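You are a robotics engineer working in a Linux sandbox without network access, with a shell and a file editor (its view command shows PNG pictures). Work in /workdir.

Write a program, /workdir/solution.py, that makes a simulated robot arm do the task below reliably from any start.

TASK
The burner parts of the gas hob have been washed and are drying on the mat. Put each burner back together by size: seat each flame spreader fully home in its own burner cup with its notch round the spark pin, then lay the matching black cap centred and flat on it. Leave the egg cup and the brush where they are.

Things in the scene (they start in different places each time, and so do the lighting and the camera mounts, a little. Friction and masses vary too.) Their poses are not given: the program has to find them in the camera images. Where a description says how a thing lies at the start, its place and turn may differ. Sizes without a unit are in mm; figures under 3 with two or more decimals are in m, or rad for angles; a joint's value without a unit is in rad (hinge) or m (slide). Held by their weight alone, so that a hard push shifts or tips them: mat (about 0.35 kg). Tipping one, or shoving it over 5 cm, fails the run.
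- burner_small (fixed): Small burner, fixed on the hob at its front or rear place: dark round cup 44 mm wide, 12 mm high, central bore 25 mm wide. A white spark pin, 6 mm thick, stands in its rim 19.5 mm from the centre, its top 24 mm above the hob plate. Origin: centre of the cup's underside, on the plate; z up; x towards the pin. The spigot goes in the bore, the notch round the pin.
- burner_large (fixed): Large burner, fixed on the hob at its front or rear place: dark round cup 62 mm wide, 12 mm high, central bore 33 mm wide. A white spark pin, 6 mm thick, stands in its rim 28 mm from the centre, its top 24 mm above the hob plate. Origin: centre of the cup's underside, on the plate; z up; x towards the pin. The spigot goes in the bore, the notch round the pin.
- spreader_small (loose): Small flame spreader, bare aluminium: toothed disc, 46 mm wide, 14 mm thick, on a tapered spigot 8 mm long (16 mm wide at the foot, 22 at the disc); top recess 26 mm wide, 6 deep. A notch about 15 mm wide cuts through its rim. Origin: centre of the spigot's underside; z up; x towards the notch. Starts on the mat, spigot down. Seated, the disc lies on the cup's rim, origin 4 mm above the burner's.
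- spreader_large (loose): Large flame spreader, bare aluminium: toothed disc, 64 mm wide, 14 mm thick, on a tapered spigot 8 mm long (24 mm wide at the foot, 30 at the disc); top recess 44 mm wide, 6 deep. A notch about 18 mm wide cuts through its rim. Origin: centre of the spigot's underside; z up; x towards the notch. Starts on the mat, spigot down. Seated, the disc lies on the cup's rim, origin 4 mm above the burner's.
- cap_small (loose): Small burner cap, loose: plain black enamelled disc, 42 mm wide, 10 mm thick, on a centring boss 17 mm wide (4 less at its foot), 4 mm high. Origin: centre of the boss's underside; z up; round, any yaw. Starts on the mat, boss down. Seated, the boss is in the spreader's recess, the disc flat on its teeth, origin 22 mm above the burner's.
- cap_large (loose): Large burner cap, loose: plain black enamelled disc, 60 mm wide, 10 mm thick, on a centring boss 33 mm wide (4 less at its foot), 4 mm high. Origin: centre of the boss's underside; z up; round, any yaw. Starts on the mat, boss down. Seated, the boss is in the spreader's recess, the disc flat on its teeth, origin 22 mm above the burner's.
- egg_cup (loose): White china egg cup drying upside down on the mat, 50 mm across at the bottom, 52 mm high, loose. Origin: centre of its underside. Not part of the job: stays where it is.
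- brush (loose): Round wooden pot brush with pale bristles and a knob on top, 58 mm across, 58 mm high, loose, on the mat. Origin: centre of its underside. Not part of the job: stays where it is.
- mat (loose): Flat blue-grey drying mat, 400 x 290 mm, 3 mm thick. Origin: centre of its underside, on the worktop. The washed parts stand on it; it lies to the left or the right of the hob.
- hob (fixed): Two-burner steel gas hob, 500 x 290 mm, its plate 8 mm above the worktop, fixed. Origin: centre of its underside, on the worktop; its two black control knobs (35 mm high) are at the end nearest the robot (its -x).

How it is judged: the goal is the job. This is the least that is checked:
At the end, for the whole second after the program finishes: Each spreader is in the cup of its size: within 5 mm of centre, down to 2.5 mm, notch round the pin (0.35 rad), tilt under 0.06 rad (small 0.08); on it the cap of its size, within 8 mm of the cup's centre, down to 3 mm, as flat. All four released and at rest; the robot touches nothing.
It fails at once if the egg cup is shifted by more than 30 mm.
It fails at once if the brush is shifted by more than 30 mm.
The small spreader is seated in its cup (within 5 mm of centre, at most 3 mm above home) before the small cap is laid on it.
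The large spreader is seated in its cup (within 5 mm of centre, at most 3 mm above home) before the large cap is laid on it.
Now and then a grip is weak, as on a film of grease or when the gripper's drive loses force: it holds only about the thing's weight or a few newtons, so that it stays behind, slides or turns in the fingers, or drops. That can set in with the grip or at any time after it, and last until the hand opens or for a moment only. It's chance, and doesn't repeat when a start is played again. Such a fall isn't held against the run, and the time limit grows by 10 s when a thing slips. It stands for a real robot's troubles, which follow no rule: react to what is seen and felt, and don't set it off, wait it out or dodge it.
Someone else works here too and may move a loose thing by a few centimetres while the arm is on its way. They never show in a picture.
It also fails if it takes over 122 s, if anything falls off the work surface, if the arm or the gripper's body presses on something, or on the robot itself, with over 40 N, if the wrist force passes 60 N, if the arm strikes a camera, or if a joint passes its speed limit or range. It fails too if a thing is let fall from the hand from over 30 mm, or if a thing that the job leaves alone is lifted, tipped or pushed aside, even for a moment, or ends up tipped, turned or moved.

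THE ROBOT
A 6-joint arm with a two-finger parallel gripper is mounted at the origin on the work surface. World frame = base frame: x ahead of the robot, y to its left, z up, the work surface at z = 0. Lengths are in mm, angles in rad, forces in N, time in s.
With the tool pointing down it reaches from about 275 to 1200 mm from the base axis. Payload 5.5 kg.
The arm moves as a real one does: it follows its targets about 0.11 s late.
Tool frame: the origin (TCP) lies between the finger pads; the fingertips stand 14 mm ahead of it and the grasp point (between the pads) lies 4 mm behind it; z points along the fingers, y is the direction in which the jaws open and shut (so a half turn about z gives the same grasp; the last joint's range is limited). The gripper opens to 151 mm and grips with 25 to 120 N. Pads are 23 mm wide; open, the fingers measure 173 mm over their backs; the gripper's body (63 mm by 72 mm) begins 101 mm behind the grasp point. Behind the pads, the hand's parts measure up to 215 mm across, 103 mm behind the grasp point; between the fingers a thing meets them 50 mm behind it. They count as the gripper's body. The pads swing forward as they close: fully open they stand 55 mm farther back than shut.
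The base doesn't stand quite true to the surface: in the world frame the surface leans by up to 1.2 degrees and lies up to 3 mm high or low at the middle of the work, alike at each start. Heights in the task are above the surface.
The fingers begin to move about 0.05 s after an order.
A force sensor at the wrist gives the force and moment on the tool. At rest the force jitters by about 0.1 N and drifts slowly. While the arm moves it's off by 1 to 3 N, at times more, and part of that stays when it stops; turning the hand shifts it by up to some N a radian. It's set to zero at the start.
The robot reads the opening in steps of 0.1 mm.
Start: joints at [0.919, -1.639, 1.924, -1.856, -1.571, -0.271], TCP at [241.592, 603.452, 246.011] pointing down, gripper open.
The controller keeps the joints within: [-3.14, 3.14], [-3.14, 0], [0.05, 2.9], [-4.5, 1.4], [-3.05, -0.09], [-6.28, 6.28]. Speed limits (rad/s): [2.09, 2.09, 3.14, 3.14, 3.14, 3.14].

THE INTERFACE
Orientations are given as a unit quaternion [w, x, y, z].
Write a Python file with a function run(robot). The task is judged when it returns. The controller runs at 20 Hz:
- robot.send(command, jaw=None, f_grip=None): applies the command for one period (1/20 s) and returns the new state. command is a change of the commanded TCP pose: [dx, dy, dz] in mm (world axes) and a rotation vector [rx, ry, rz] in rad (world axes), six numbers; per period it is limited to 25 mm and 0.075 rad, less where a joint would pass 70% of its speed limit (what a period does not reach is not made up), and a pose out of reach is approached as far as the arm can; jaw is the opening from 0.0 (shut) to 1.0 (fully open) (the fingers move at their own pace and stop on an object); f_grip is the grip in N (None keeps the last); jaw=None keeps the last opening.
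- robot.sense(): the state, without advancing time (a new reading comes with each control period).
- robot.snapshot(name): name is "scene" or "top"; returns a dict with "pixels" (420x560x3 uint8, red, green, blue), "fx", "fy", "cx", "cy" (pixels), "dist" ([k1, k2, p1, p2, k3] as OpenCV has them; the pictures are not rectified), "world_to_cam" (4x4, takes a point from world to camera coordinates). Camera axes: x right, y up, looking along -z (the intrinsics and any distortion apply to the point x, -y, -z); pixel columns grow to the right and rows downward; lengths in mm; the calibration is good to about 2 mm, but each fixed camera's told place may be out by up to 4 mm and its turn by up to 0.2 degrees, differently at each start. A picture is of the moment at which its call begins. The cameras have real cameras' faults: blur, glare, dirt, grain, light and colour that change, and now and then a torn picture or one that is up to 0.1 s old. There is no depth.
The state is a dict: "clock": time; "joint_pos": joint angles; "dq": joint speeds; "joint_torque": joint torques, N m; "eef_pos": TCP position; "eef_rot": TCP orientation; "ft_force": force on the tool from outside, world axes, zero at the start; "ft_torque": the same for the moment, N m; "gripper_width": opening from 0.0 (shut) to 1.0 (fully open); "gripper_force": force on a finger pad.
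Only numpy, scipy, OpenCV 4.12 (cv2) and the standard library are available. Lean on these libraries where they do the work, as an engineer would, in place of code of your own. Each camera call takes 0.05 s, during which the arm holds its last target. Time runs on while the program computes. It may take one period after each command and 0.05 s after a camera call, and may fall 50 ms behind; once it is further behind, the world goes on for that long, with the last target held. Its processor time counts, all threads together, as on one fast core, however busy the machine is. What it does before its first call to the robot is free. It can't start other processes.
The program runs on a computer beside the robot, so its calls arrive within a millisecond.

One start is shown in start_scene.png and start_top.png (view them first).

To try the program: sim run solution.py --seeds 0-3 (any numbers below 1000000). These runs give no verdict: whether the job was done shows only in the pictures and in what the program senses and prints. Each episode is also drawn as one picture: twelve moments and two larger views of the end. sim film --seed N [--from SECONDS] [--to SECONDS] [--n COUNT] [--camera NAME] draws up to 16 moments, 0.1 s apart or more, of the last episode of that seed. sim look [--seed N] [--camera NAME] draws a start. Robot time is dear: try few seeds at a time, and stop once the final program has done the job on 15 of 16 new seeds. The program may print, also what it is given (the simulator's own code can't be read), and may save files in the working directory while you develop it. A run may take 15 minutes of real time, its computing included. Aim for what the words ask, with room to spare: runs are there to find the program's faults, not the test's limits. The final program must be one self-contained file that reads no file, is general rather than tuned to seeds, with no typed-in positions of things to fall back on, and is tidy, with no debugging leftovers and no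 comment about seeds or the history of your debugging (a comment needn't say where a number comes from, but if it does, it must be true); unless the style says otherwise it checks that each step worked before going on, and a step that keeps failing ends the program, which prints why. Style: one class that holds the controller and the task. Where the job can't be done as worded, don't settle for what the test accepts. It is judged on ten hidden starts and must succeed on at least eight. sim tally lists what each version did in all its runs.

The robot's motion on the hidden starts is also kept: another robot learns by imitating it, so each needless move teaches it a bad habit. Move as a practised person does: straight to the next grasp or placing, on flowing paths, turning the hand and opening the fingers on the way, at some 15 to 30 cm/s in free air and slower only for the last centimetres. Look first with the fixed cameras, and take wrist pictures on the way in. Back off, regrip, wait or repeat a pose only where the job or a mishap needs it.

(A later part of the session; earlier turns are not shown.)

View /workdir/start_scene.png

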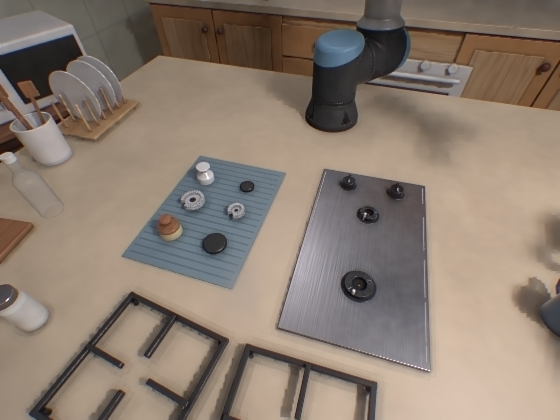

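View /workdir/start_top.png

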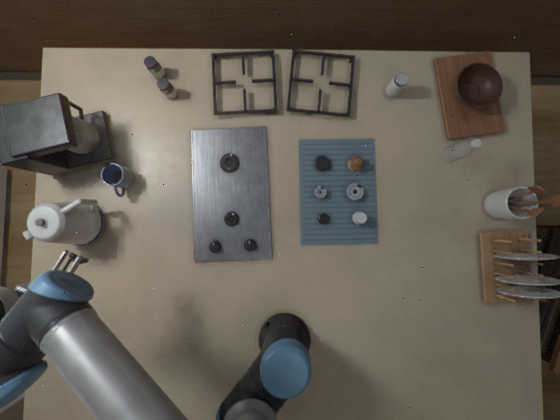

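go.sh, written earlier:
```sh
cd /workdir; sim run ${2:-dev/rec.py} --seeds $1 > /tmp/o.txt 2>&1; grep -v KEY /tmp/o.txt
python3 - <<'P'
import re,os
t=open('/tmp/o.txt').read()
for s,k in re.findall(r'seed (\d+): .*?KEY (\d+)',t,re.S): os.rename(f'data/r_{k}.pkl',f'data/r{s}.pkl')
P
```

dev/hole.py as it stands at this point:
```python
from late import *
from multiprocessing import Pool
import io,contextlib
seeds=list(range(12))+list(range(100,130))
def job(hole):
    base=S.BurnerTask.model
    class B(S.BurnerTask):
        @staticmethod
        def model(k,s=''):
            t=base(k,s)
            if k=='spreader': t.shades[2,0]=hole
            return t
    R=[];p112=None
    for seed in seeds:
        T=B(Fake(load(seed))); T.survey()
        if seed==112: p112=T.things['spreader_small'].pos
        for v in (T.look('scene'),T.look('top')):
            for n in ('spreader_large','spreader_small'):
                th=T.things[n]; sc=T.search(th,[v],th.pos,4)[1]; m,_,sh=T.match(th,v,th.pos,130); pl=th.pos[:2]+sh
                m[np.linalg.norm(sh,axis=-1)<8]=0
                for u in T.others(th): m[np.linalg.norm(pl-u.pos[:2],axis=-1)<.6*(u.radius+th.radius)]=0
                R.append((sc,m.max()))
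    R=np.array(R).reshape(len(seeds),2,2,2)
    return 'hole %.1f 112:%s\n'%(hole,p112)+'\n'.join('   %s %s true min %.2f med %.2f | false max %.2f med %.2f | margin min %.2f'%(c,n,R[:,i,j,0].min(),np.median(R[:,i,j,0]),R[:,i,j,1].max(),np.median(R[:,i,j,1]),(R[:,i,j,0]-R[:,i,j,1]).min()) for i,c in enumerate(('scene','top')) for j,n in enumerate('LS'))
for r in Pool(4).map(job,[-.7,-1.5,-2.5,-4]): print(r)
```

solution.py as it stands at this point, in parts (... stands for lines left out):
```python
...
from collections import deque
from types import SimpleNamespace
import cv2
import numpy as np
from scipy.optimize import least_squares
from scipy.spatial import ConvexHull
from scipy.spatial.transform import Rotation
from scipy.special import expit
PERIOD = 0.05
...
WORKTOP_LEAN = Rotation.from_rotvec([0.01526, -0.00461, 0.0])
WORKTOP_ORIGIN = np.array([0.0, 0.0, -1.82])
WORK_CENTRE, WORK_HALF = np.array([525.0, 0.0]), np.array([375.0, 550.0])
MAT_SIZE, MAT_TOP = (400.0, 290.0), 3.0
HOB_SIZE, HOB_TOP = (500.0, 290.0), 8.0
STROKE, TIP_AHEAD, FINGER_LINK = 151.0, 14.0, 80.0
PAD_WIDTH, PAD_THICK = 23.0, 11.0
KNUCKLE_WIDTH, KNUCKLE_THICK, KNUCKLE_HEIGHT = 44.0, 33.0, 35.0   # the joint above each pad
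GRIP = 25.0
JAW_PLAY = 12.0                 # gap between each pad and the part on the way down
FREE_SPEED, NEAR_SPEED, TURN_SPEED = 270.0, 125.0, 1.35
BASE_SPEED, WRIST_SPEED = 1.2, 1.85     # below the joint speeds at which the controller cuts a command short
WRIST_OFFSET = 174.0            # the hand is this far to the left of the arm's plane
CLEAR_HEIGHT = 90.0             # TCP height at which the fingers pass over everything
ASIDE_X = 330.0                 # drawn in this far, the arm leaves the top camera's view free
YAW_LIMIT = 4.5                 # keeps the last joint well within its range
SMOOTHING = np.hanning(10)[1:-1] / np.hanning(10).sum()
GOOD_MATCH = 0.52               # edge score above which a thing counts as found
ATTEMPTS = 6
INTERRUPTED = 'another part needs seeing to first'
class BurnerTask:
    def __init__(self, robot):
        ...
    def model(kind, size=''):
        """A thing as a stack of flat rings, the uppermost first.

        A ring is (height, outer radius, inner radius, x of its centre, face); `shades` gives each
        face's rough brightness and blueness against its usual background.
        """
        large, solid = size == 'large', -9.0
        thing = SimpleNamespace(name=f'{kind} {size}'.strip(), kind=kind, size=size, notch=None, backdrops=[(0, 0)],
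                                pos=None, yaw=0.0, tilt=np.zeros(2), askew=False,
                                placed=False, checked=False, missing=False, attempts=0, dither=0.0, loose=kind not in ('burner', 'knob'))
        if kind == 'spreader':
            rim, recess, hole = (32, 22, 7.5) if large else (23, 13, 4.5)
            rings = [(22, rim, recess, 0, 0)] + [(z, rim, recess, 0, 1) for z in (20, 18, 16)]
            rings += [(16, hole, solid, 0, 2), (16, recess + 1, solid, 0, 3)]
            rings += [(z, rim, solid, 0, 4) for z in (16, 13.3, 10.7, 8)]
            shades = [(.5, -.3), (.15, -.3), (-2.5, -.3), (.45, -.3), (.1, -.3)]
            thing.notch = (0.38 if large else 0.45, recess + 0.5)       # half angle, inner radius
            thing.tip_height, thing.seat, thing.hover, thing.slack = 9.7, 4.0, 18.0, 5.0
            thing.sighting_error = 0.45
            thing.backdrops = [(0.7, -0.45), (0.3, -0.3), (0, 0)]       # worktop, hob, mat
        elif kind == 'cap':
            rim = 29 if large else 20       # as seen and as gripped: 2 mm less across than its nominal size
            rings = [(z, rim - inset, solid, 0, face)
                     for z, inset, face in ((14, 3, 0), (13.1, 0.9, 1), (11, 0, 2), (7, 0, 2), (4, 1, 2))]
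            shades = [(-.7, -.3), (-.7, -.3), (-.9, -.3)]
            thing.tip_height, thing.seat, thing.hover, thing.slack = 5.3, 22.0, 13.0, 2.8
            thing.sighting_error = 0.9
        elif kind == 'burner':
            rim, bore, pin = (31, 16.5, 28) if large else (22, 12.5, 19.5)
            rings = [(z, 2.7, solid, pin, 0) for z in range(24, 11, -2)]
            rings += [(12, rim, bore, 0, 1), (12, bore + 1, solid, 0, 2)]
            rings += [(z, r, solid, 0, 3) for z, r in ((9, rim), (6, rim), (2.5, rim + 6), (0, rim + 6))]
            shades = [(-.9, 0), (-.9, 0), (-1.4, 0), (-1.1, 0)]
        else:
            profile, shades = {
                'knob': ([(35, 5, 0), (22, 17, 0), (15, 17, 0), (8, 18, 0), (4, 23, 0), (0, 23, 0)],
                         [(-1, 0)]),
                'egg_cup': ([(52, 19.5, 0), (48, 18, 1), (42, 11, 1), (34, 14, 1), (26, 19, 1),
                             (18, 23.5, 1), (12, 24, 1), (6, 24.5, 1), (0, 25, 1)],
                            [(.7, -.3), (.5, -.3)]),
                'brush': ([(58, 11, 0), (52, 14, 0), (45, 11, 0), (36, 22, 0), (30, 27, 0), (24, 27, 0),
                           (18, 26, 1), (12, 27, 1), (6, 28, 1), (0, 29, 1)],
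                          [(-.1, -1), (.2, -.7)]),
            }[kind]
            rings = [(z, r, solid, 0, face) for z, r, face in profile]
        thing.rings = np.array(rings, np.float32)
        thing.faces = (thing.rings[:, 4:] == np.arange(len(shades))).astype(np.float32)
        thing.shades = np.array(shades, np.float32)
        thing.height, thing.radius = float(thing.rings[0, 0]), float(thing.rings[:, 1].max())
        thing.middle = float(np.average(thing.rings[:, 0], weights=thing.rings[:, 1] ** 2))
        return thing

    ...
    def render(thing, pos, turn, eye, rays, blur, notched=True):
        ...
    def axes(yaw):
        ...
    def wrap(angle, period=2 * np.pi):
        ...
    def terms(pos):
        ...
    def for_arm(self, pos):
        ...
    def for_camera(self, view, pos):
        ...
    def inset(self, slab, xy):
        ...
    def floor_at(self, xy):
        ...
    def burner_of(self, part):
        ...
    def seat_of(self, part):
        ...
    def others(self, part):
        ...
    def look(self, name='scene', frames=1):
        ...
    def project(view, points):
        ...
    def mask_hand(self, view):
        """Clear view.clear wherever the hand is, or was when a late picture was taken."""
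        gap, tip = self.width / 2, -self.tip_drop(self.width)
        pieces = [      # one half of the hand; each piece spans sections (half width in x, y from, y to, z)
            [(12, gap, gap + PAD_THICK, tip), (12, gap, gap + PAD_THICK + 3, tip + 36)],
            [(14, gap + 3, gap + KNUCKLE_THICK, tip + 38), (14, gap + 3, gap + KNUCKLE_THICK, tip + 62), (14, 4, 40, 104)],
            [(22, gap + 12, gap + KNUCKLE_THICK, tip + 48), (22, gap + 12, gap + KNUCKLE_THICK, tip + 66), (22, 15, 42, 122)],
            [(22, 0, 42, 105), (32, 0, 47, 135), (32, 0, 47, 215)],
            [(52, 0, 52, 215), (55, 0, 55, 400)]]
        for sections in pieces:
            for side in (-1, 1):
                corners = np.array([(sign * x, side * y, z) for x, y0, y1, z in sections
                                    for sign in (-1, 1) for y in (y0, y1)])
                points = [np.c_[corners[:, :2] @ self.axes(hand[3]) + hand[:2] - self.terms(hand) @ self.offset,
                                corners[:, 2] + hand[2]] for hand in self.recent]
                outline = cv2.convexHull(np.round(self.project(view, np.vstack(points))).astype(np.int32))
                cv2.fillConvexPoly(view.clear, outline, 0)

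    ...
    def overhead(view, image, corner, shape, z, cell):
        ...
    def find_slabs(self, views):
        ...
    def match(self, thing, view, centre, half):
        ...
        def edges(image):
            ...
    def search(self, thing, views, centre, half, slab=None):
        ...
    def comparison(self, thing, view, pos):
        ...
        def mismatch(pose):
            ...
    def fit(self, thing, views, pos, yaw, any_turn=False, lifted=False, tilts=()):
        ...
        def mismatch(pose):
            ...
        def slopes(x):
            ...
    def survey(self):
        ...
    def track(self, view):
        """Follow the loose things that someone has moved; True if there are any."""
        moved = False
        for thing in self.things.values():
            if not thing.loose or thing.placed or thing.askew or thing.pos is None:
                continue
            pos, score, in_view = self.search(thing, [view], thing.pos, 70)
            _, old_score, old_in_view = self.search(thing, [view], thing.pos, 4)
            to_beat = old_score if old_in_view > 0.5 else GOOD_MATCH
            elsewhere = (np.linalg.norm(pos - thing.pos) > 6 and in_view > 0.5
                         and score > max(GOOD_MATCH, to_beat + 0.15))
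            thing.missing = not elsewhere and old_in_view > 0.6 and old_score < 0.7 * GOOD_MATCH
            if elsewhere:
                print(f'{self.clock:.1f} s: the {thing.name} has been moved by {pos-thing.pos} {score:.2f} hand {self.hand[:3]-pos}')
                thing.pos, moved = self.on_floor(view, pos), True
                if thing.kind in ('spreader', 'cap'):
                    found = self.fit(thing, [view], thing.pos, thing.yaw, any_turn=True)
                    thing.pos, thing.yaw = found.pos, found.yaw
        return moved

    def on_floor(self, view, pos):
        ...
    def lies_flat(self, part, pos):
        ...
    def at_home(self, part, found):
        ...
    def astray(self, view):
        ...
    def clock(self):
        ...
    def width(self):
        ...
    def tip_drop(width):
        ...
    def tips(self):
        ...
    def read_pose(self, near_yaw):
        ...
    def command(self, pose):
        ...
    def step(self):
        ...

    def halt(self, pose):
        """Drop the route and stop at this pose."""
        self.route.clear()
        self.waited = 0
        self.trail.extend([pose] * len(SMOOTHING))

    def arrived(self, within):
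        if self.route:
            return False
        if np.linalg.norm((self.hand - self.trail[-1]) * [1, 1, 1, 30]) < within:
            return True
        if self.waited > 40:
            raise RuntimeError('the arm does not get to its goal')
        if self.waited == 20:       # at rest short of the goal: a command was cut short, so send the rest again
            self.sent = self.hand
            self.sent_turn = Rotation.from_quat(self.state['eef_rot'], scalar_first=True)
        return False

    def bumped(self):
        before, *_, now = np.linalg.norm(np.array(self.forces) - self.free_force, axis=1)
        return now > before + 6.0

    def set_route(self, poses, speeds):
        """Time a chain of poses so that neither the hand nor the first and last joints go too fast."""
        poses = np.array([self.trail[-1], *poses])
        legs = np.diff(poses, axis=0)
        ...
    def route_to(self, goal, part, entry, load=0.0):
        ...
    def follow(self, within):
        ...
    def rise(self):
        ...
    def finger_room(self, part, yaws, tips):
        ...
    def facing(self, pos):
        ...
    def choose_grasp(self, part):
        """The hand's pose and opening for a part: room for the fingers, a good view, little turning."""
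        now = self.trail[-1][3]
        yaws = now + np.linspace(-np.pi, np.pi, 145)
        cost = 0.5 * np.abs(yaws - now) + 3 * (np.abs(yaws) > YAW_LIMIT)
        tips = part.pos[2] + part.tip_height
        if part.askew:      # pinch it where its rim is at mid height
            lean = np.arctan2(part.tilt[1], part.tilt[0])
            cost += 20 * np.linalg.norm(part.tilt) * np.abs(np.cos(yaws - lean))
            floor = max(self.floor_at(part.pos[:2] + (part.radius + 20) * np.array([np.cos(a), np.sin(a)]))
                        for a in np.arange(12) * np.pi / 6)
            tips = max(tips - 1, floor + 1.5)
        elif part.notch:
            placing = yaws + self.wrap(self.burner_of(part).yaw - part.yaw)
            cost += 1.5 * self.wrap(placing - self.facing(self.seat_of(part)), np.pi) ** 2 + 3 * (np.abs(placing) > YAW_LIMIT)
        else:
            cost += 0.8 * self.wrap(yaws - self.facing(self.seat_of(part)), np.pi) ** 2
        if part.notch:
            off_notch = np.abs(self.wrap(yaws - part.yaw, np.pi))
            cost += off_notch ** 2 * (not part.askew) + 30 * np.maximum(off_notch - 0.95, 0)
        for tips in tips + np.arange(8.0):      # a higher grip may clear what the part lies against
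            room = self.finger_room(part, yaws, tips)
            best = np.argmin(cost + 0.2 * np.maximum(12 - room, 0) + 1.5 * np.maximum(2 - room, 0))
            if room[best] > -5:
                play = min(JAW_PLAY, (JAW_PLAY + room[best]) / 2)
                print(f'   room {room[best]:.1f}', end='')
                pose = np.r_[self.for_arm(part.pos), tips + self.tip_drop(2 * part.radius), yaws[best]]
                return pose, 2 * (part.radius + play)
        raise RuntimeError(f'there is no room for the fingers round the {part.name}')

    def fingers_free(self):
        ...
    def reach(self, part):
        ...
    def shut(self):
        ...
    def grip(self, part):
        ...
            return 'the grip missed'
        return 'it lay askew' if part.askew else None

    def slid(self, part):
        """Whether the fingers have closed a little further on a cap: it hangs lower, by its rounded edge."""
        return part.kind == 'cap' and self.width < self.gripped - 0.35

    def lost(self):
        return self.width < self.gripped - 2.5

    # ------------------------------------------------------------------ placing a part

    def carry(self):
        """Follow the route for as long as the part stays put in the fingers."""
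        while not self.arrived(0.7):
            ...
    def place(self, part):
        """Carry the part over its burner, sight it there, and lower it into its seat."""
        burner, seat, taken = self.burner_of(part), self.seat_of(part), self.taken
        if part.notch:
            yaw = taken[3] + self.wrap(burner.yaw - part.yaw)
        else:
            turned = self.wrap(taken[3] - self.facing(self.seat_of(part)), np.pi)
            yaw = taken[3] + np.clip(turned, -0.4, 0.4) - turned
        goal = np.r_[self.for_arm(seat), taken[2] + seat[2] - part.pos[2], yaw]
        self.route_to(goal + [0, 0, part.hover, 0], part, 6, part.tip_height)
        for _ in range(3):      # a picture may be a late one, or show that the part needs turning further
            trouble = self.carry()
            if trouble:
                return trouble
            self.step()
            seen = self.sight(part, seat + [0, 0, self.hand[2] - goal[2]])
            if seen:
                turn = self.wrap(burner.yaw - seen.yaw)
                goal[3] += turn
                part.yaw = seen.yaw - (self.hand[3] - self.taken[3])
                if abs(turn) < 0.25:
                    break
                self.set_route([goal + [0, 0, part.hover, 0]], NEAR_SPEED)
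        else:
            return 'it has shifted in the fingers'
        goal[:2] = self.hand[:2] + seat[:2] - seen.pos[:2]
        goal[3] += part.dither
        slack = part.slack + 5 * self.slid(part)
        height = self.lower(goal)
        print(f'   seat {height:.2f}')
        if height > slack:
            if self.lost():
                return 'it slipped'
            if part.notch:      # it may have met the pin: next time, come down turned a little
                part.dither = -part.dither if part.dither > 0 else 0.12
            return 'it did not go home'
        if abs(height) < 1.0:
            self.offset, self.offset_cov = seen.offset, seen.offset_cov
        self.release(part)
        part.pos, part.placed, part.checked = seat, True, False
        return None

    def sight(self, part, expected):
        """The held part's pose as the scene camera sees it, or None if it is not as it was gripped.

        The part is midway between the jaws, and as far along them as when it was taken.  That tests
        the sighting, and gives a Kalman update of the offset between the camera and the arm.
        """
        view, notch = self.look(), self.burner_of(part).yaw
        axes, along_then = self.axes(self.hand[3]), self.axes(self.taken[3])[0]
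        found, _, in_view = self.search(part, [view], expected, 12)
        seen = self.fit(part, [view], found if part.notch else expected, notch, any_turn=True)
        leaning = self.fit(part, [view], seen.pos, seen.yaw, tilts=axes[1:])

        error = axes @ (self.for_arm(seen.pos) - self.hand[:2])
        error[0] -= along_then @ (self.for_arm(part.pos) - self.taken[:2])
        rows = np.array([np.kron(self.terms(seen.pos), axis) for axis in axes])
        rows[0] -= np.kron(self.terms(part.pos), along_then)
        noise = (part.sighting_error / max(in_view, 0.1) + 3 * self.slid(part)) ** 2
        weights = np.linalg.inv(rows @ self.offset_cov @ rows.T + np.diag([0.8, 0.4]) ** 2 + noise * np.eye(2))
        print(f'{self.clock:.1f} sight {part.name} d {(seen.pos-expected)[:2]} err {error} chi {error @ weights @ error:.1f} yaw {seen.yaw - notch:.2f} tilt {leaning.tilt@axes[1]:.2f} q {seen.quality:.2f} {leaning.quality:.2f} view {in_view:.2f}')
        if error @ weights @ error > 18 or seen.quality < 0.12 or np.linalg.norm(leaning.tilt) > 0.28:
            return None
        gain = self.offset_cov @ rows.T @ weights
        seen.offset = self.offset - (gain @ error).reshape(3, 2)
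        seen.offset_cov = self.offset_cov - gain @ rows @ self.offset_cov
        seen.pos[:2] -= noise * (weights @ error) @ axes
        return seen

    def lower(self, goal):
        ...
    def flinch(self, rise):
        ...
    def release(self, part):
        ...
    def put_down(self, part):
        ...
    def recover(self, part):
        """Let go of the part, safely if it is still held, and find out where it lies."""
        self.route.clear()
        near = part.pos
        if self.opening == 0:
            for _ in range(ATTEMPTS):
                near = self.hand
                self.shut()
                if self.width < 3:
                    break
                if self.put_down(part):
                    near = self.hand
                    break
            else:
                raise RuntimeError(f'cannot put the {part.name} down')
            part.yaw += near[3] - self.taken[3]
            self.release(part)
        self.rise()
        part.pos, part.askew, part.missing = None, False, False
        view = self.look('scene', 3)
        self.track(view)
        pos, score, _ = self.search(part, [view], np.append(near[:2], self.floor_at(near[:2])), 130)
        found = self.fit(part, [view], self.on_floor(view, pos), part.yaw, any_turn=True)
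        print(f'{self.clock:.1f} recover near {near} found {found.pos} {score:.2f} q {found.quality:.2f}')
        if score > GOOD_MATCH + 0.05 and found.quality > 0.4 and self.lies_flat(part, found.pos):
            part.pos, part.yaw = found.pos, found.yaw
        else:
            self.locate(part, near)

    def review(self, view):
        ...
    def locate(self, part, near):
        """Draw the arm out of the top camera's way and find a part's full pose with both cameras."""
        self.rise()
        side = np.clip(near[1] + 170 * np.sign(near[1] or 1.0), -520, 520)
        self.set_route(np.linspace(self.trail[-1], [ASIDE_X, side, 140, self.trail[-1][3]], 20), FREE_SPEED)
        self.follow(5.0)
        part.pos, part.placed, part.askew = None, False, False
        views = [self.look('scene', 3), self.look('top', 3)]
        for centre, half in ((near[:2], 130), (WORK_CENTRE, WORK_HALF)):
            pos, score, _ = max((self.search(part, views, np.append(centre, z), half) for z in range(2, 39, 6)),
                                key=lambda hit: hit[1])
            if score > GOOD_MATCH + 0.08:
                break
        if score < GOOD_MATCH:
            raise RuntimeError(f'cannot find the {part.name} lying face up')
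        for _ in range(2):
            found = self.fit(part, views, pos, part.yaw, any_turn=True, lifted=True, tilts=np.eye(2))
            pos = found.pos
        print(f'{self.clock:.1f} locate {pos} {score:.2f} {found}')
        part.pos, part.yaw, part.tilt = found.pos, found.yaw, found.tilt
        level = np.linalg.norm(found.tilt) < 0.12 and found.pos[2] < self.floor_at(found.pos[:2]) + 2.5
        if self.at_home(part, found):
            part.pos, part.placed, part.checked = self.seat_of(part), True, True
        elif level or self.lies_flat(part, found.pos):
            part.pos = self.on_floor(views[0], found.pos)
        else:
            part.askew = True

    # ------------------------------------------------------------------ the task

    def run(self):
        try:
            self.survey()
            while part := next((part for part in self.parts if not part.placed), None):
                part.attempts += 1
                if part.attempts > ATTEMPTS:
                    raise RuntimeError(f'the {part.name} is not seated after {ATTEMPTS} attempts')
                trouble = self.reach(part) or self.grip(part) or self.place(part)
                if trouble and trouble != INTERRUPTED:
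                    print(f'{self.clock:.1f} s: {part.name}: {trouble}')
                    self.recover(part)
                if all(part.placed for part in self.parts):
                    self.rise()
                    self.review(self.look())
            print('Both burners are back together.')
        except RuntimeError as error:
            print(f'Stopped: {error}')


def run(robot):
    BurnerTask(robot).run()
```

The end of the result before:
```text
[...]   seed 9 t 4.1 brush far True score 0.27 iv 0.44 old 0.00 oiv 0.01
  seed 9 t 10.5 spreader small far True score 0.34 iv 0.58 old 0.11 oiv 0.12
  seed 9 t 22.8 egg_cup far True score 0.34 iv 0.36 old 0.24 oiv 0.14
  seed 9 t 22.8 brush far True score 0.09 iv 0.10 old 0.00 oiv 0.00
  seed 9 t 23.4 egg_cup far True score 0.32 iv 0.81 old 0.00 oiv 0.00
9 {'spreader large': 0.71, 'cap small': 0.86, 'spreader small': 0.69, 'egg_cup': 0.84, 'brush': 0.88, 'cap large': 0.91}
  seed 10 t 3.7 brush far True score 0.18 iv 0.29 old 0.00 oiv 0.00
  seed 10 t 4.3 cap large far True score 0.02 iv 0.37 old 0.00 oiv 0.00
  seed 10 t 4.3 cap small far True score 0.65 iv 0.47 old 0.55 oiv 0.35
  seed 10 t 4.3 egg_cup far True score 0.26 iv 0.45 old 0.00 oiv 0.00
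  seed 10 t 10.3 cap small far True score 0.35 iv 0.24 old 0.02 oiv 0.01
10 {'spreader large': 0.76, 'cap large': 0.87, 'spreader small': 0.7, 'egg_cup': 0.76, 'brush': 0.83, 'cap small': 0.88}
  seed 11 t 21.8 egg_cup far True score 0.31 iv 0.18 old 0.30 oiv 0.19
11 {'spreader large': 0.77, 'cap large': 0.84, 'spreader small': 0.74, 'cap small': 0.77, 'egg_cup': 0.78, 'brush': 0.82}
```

```bash
cd /workdir && cp solution.py dev/solution_debug.py && python - <<'EOF'
s=open('solution.py').read()
def rep(a,b,n=1):
    global s
    assert s.count(a)==n,(a,s.count(a))
    s=s.replace(a,b)
import re
for key in ("   home? ","   score {","   room {","} sight {part","   seat {","   guided","} recover near","} locate {pos"):
    lines=s.split('\n'); hit=[l for l in lines if 'print(' in l and key in l]
    assert len(hit)==1,(key,hit)
    lines.remove(hit[0]); s='\n'.join(lines)
rep("""has been moved by {pos-thing.pos} {score:.2f} hand {self.hand[:3]-pos}')""","""has been moved')""")
rep("""        face's rough brightness and blueness against its usual background.
        \"\"\"""","""        face's rough brightness and blueness against its usual background.  The four parts also have:
        tip_height      where the fingertips stand, above the part's origin, when it is gripped
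        seat            the height of its origin above the burner's when it is home
        hover           how far above its seat it is sighted
        slack           how far above its seat it may first touch and still be let go
        sighting_error  how well that sighting gives its place
        dither          an extra turn for the next try, after it has failed to go home
        \"\"\"""")
rep("""        thing = SimpleNamespace(name=f'{kind} {size}'.strip(), kind=kind, size=size, notch=None, backdrops=[(0, 0)],
                                pos=None, yaw=0.0, tilt=np.zeros(2), askew=False,
                                placed=False, checked=False, missing=False, attempts=0, dither=0.0, loose=kind not in ('burner', 'knob'))
""","""        thing = SimpleNamespace(name=f'{size} {kind}'.strip(), kind=kind, size=size, notch=None, backdrops=[(0, 0)],
                                loose=kind not in ('burner', 'knob'), pos=None, yaw=0.0, tilt=np.zeros(2),
                                askew=False, missing=False, placed=False, checked=False, attempts=0, dither=0.0)
""")
rep('''"""Clear view.clear wherever the hand is, or was when a late picture was taken."""
        gap, tip = self.width / 2, -self.tip_drop(self.width)
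''','''"""Mark the pixels that the hand hides, or hid a moment ago: the picture may be a late one."""
        gap, tip = self.width / 2, -self.tip_drop(self.width)
        back = gap + KNUCKLE_THICK
''')
rep("""            [(14, gap + 3, gap + KNUCKLE_THICK, tip + 38), (14, gap + 3, gap + KNUCKLE_THICK, tip + 62), (14, 4, 40, 104)],
            [(22, gap + 12, gap + KNUCKLE_THICK, tip + 48), (22, gap + 12, gap + KNUCKLE_THICK, tip + 66), (22, 15, 42, 122)],
""","""            [(14, gap + 3, back, tip + 38), (14, gap + 3, back, tip + 62), (14, 4, 40, 104)],
            [(22, gap + 12, back, tip + 48), (22, gap + 12, back, tip + 66), (22, 15, 42, 122)],
""")
rep("""        tips = part.pos[2] + part.tip_height
        if part.askew: ""","""        tips, facing = part.pos[2] + part.tip_height, self.facing(self.seat_of(part))
        if part.askew: """)
rep("self.wrap(placing - self.facing(self.seat_of(part)), np.pi)","self.wrap(placing - facing, np.pi)")
rep("self.wrap(yaws - self.facing(self.seat_of(part)), np.pi)","self.wrap(yaws - facing, np.pi)")
rep("self.wrap(taken[3] - self.facing(self.seat_of(part)), np.pi)","self.wrap(taken[3] - self.facing(seat), np.pi)")
rep("""        if part.notch:
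            off_notch =""","""        if part.notch:      # keep the pads off the notch, and so clear of the pin
            off_notch =""")
rep("""    def arrived(self, within):
""","""    def arrived(self, within):
        \"\"\"Whether the route has ended and the hand is this near its end.\"\"\"
""")
rep("""    def bumped(self):
""","""    def bumped(self):
        \"\"\"Whether the force on the hand has jumped in the last few periods.\"\"\"
""")
rep("""    def lost(self):
""","""    def lost(self):
        \"\"\"Whether the part has left the fingers, or turned in them.\"\"\"
""")
rep("""    def run(self):
        try:
""","""    def run(self):
        \"\"\"Spreaders first, then caps.  Each step returns None, or says what went wrong.\"\"\"
        try:
""")
rep("""def run(robot):""","""def run(robot):""")
open('solution.py','w').write(s)
EOF
awk 'length>120{print FILENAME": "FNR": "length}' solution.py; grep -n "print(" solution.py; python -m pyflakes solution.py 2>&1 | head; python dev/surv.py "range(100,130)" | tail -35
```

```bash
cd /workdir && sim tally; sim --help 2>&1 | head -30
```

```text
427:                print(f'{self.clock:.1f} s: the {thing.name} has been moved')
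862:            print(f'{self.clock:.1f} s: the {part.name} does not look seated')
905:                    print(f'{self.clock:.1f} s: {part.name}: {trouble}')
910:            print('Both burners are back together.')
912:            print(f'Stopped: {error}')
100 bias [-1.27 -6.28] hob-burner [11.  1.]  ['cap_large dy [1. 1.] dp 1.0 q 0.76 0.39', 'cap_small dy [1. 1.] dp 2.0 q 0.71 0.46']
101 bias [-1.18 -0.51] hob-burner [11.  2.]  ['cap_large dy [1. 1.] dp 0.3 q 0.80 0.79', 'cap_small dy [1. 1.] dp 0.6 q 0.66 0.65']
102 bias [5.63 1.73] hob-burner [ 8. -1.]  ['cap_large dy [1. 1.] dp 1.2 q 0.69 0.74', 'spreader_small dy [0.01 0.1 ] dp 1.2 q 0.66 0.64', 'cap_small dy [1. 1.] dp 0.7 q 0.76 0.55']
103 bias [-0.85  7.57] hob-burner [ 7. -2.]  ['spreader_large dy [0.01 0.04] dp 2.5 q 0.59 0.63', 'cap_large dy [1. 1.] dp 0.7 q 0.87 0.75', 'cap_small dy [1. 1.] dp 1.0 q 0.68 0.75']
104 bias [-5.89  0.3 ] hob-burner [12. -0.]  ['cap_large dy [1. 1.] dp 0.4 q 0.82 0.69', 'cap_small dy [1. 1.] dp 0.3 q 0.74 0.73']
105 bias [8.   6.97] hob-burner [ 9. -1.]  ['spreader_large dy [0.03 0.01] dp 2.5 q 0.74 0.69', 'cap_large dy [1. 1.] dp 0.3 q 0.84 0.73', 'spreader_small dy [0.12 0.  ] dp 2.7 q 0.55 0.59', 'cap_small dy [1. 1.] dp 0.9 q 0.64 0.74']
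106 bias [ 2.06 -3.12] hob-burner [9. 2.]  ['cap_large dy [1. 1.] dp 0.9 q 0.82 0.67', 'cap_small dy [1. 1.] dp 0.7 q 0.72 0.68']
107 bias [-5.49 -3.88] hob-burner [12. -0.]  ['cap_large dy [1. 1.] dp 1.4 q 0.79 0.63', 'spreader_small dy [-0.03  0.  ] dp 2.3 q 0.68 0.58', 'cap_small dy [1. 1.] dp 1.1 q 0.86 0.70']
108 bias [ 2.51 -1.48] hob-burner [12.  0.]  ['cap_large dy [1. 1.] dp 0.5 q 0.85 0.62', 'cap_small dy [1. 1.] dp 0.7 q 0.83 0.72']
109 bias [ -1.56 -10.93] hob-burner [11.  3.]  ['cap_large dy [1. 1.] dp 1.2 q 0.84 0.68', 'cap_small dy [1. 1.] dp 1.1 q 0.79 0.67']
110 bias [-9.21 -1.71] hob-burner [13. -1.]  ['cap_large dy [1. 1.] dp 0.4 q 0.75 0.75', 'cap_small dy [1. 1.] dp 0.5 q 0.79 0.65']
111 bias [ 4.31 -3.82] hob-burner [10. -1.]  ['cap_large dy [1. 1.] dp 1.9 q 0.86 0.69', 'spreader_small dy [0.   0.01] dp 3.2 q 0.65 0.70', 'cap_small dy [1. 1.] dp 1.7 q 0.77 0.68']
112 bias [-4.13  6.2 ] hob-burner [10. -1.]  ['spreader_large dy [-0.03  0.  ] dp 2.3 q 0.64 0.62', 'cap_large dy [1. 1.] dp 0.6 q 0.84 0.42', 'spreader_small dy [-1.05 -0.05] dp 2.2 q 0.68 0.39', 'cap_small dy [1. 1.] dp 0.0 q 0.77 0.46']
113 bias [ 7.64 -0.58] hob-burner [ 7. -1.]  ['cap_large dy [1. 1.] dp 0.9 q 0.83 0.63', 'spreader_small dy [ 0.06 -0.06] dp 2.3 q 0.65 0.69', 'cap_small dy [1. 1.] dp 1.1 q 0.82 0.62']
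114 bias [-0.5  -7.28] hob-burner [10.  2.]  ['cap_large dy [1. 1.] dp 1.2 q 0.60 0.74', 'cap_small dy [1. 1.] dp 0.1 q 0.80 0.66']
115 bias [-1.53  2.21] hob-burner [10. -0.]  ['cap_large dy [1. 1.] dp 0.7 q 0.75 0.36', 'cap_small dy [1. 1.] dp 0.7 q 0.82 0.38']
116 bias [-3.61  5.73] hob-burner [11. -1.]  ['spreader_large dy [0.02 0.01] dp 2.9 q 0.69 0.63', 'cap_large dy [1. 1.] dp 2.5 q 0.87 0.45', 'cap_small dy [1. 1.] dp 2.9 q 0.90 0.52']
117 bias [0.1 3.1] hob-burner [11. -1.]  ['cap_large dy [1. 1.] dp 1.8 q 0.83 0.42', 'cap_small dy [1. 1.] dp 1.1 q 0.84 0.43']
118 bias [-0.61  3.12] hob-burner [11. -1.]  ['burner_large dy [-0.01  1.39] dp 1.6 q 0.76 0.54', 'cap_large dy [1. 1.] dp 0.2 q 0.75 0.80', 'cap_small dy [1. 1.] dp 0.5 q 0.82 0.73']
119 bias [3.39 6.08] hob-burner [ 7. -2.]  ['cap_large dy [1. 1.] dp 1.7 q 0.70 0.69', 'cap_small dy [1. 1.] dp 0.6 q 0.75 0.68']
120 bias [ 1.94 -4.31] hob-burner [11.  0.]  ['cap_large dy [1. 1.] dp 1.9 q 0.80 0.31', 'spreader_small dy [ 0.03 -0.  ] dp 2.5 q 0.65 0.52', 'cap_small dy [1. 1.] dp 2.0 q 0.82 0.31']
121 bias [-3.62 -6.28] hob-burner [11.  0.]  ['cap_large dy [1. 1.] dp 0.2 q 0.87 0.46', 'cap_small dy [1. 1.] dp 1.1 q 0.84 0.48']
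122 bias [-6.57 -4.02] hob-burner [12. -1.]  ['cap_large dy [1. 1.] dp 2.0 q 0.81 0.68', 'spreader_small dy [ 0.02 -0.02] dp 2.3 q 0.64 0.67', 'cap_small dy [1. 1.] dp 1.0 q 0.86 0.68']
123 bias [4.49 0.23] hob-burner [7. 2.]  ['cap_large dy [1. 1.] dp 0.2 q 0.57 0.41', 'cap_small dy [1. 1.] dp 0.9 q 0.82 0.56']
124 bias [ 8.6  -5.25] hob-burner [7. 1.]  ['cap_large dy [1. 1.] dp 0.3 q 0.72 0.76', 'cap_small dy [1. 1.] dp 0.3 q 0.71 0.77']
125 bias [-1.21 -0.26] hob-burner [11. -0.]  ['spreader_large dy [0.03 0.  ] dp 3.0 q 0.70 0.70', 'cap_large dy [1. 1.] dp 2.1 q 0.79 0.42', 'cap_small dy [1. 1.] dp 1.6 q 0.84 0.63']
126 bias [-0.55 -2.82] hob-burner [13. -1.]  ['cap_large dy [1. 1.] dp 0.9 q 0.74 0.74', 'cap_small dy [1. 1.] dp 0.7 q 0.77 0.73']
127 bias [ 5.68 -0.19] hob-burner [ 9. -2.]  ['spreader_large dy [0.   0.01] dp 2.6 q 0.73 0.70', 'cap_large dy [1. 1.] dp 1.6 q 0.85 0.66', 'cap_small dy [1. 1.] dp 1.7 q 0.85 0.64']
128 bias [-0.15 -0.35] hob-burner [10.  1.]  ['cap_large dy [1. 1.] dp 0.7 q 0.47 0.67', 'burner_small dy [-0.01  2.97] dp 0.8 q 0.68 0.62', 'cap_small dy [1. 1.] dp 0.8 q 0.67 0.65']
129 bias [-4.09  6.21] hob-burner [11. -1.]  ['cap_large dy [1. 1.] dp 0.5 q 0.62 0.79', 'cap_small dy [1. 1.] dp 1.3 q 0.76 0.75']
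```

```text
version 1, dev/grab.py: 2 runs, on seeds 0-1; peak wrist force 0 N, highest fall 0 mm, largest shift of a thing to be left alone 0 mm
version 2, dev/grab.py: 10 runs, on seeds 2-11; peak wrist force 0 N, highest fall 0 mm, largest shift of a thing to be left alone 0 mm
version 3, dev/probe.py: 1 runs, on seeds 4; peak wrist force 56 N, highest fall 0 mm, largest shift of a thing to be left alone 0 mm
version 4, dev/rec.py: 13 runs, on seeds 0-11; peak wrist force 26 N, highest fall 32 mm, largest shift of a thing to be left alone 0 mm
version 5, dev/grab.py: 30 runs, on seeds 100-129; peak wrist force 0 N, highest fall 0 mm, largest shift of a thing to be left alone 0 mm
version 6, dev/inject.py: 4 runs, on seeds 100-103; peak wrist force 31 N, highest fall 11 mm, largest shift of a thing to be left alone 0 mm
version 7, dev/inject2.py: 3 runs, on seeds 106,112,126; peak wrist force 18 N, highest fall 0 mm, largest shift of a thing to be left alone 0 mm
The program as it stands hasn't run.
usage: sim [-h] {run,look,film,tally} ...

positional arguments:
  {run,look,film,tally}

options:
  -h, --help            show this help message and exit
```

```bash
cd /workdir && sim run solution.py --seeds 200-203
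```

```text
seed 200: ran (36.03 s, 0.78 s of it while the program computed)
  peaks (forces smoothed over 0.04 s; joint_speed as a share of its limit): {'wrist_N': 6.6, 'joint_speed': 0.39}
  printed:
    20.7 s: large cap: it slipped
    Both burners are back together.
seed 201: ran (37.51 s, 0.61 s of it while the program computed)
  peaks (forces smoothed over 0.04 s; joint_speed as a share of its limit): {'wrist_N': 17.85, 'joint_speed': 0.47}
  printed:
    16.8 s: small spreader: it did not go home
    Both burners are back together.
seed 202: ran (32.21 s, 0.51 s of it while the program computed)
  peaks (forces smoothed over 0.04 s; joint_speed as a share of its limit): {'wrist_N': 7.25, 'joint_speed': 0.43}
  printed:
    Both burners are back together.
seed 203: ran (30.42 s, 0.57 s of it while the program computed)
  peaks (forces smoothed over 0.04 s; joint_speed as a share of its limit): {'wrist_N': 7.07, 'joint_speed': 0.42}
  printed:
    Both burners are back together.
seed 200 drawn, picture: /workdir/pics/film_67_200.png
seed 201 drawn, picture: /workdir/pics/film_67_201.png
seed 202 drawn, picture: /workdir/pics/film_67_202.png
seed 203 drawn, picture: /workdir/pics/film_67_203.png
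4 run
```

View /workdir/pics/film_67_200.png

View /workdir/pics/film_67_201.png

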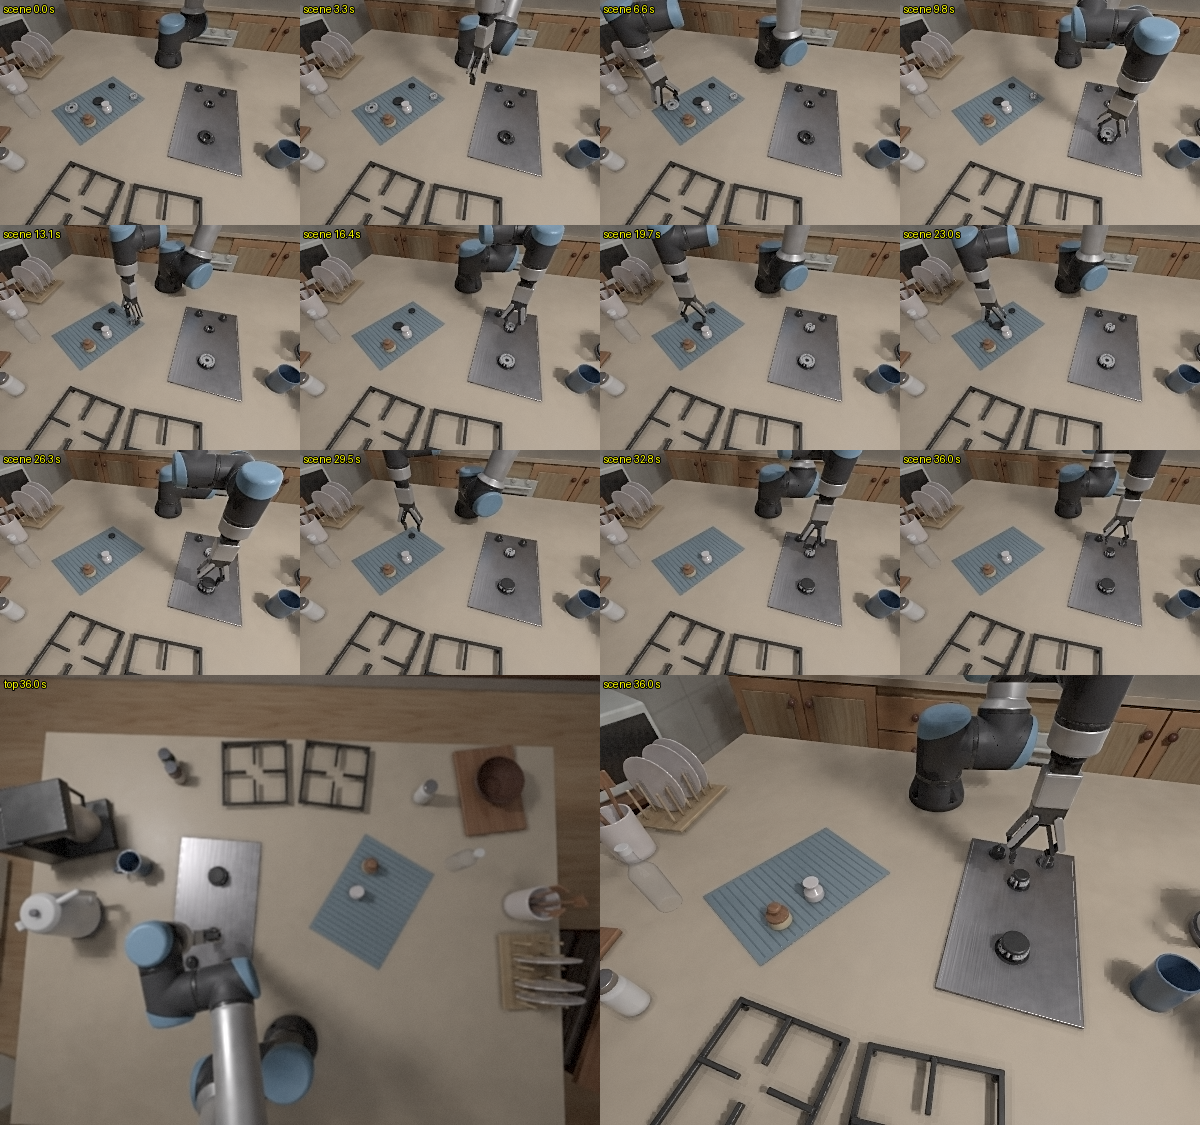

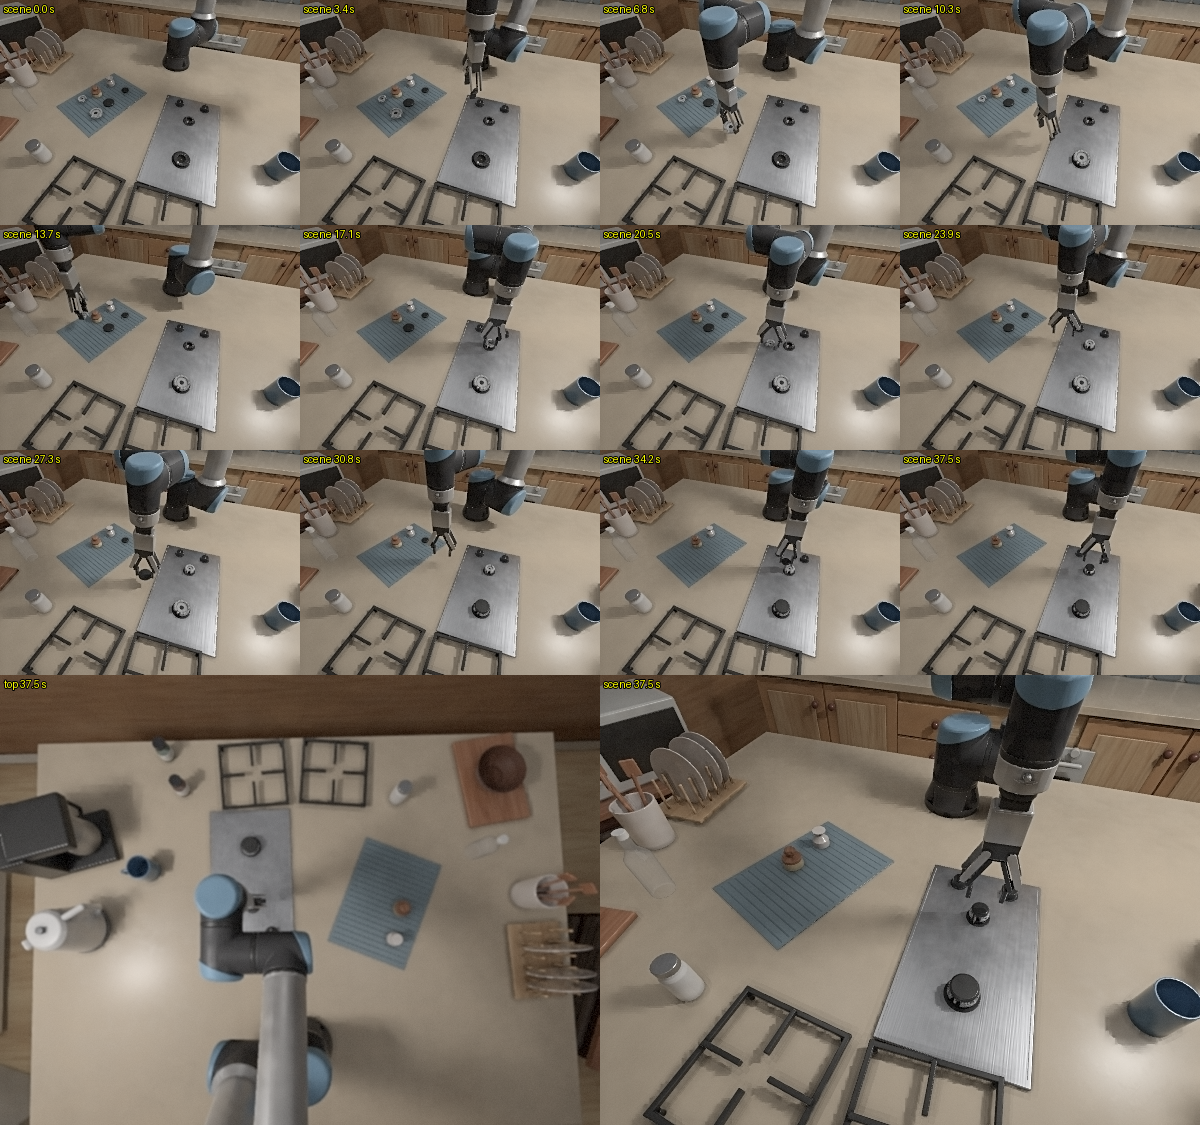

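```bash
cd /workdir && sim film --seed 201 --from 12.6 --to 17.1 --n 16 --camera scene
```

```text
picture: /workdir/pics/part_0_201.png
```

View /workdir/pics/part_0_201.png

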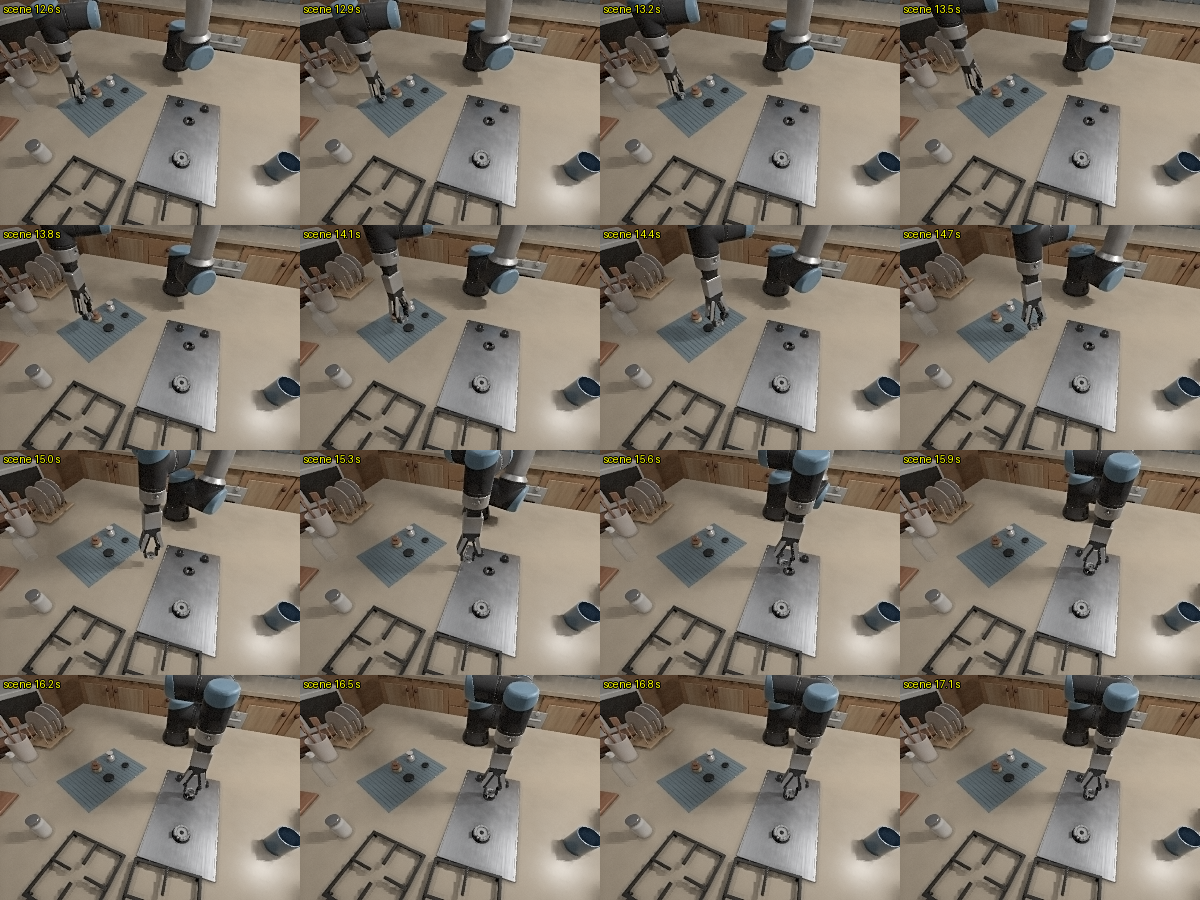

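```bash
cd /workdir && sed "s#/workdir/solution.py#/workdir/dev/solution_debug.py#" dev/rec.py > dev/recd.py && bash dev/go.sh 201 dev/recd.py
```

```text
seed 201: ran (31.19 s, 0.44 s of it while the program computed)
  peaks (forces smoothed over 0.04 s; joint_speed as a share of its limit): {'wrist_N': 10.71, 'joint_speed': 0.47}
  printed:
       room 48.87.8 sight spreader large d [1.9 2.1] err [-1.63 -2.71] chi 1.2 yaw -0.00 tilt -0.04 q 0.56 0.56 view 0.83
       seat 0.46
       room 26.2   score 0.76   home? spreader large [-0.1   0.21  0.  ] 0.02 tilt [0. 0.] q 0.47
    15.8 sight spreader small d [ 0.54 -0.23] err [ 0.41 -0.18] chi 0.0 yaw 0.01 tilt 0.03 q 0.61 0.60 view 0.88
       seat 0.27
       room 15.2   score 0.76   home? spreader small [-0.65  0.24  0.  ] 0.03 tilt [0. 0.] q 0.60
    22.2 sight cap large d [ 2.09 -0.16] err [2.66 0.11] chi 0.4 yaw 0.00 tilt -0.07 q 0.57 0.49 view 0.74
       seat 4.47
       room 27.0   score 0.58   home? cap large [0.23 0.03 0.  ] 0.00 tilt [0. 0.] q 0.46
    28.2 sight cap small d [1.15 0.23] err [1.56 0.41] chi 0.9 yaw 0.00 tilt -0.06 q 0.67 0.66 view 0.73
       seat 1.24
       score 0.78   home? cap small [ 0.4  -0.38  0.  ] 0.00 tilt [0. 0.] q 0.59
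    Both burners are back together.
seed 201 drawn, picture: /workdir/pics/film_68_201.png
1 run
```

```bash
cd /workdir && cp pics/part_0_201.png pics/first_201.png && sim film --seed 201 --from 12.6 --to 17.1 --n 16 --camera scene && ls -t pics | head -3 && python - <<'EOF'
import cv2,glob,os,numpy as np
new=max(glob.glob('pics/part_*_201.png'),key=os.path.getmtime)
rows=[]
for f in ('pics/first_201.png',new):
    im=cv2.imread(f); r=[]
    for k in range(10,16):
        t=im[(k//4)*225:(k//4+1)*225,(k%4)*300:(k%4+1)*300]
        r.append(cv2.resize(t[70:135,168:222],None,fx=5,fy=5,interpolation=cv2.INTER_CUBIC))
    rows.append(np.hstack(r))
cv2.imwrite('pics/a.png',np.vstack(rows))
EOF
```

View /workdir/pics/a.png

```text
picture: /workdir/pics/part_1_201.png
part_1_201.png
first_201.png
film_68_201.png
```

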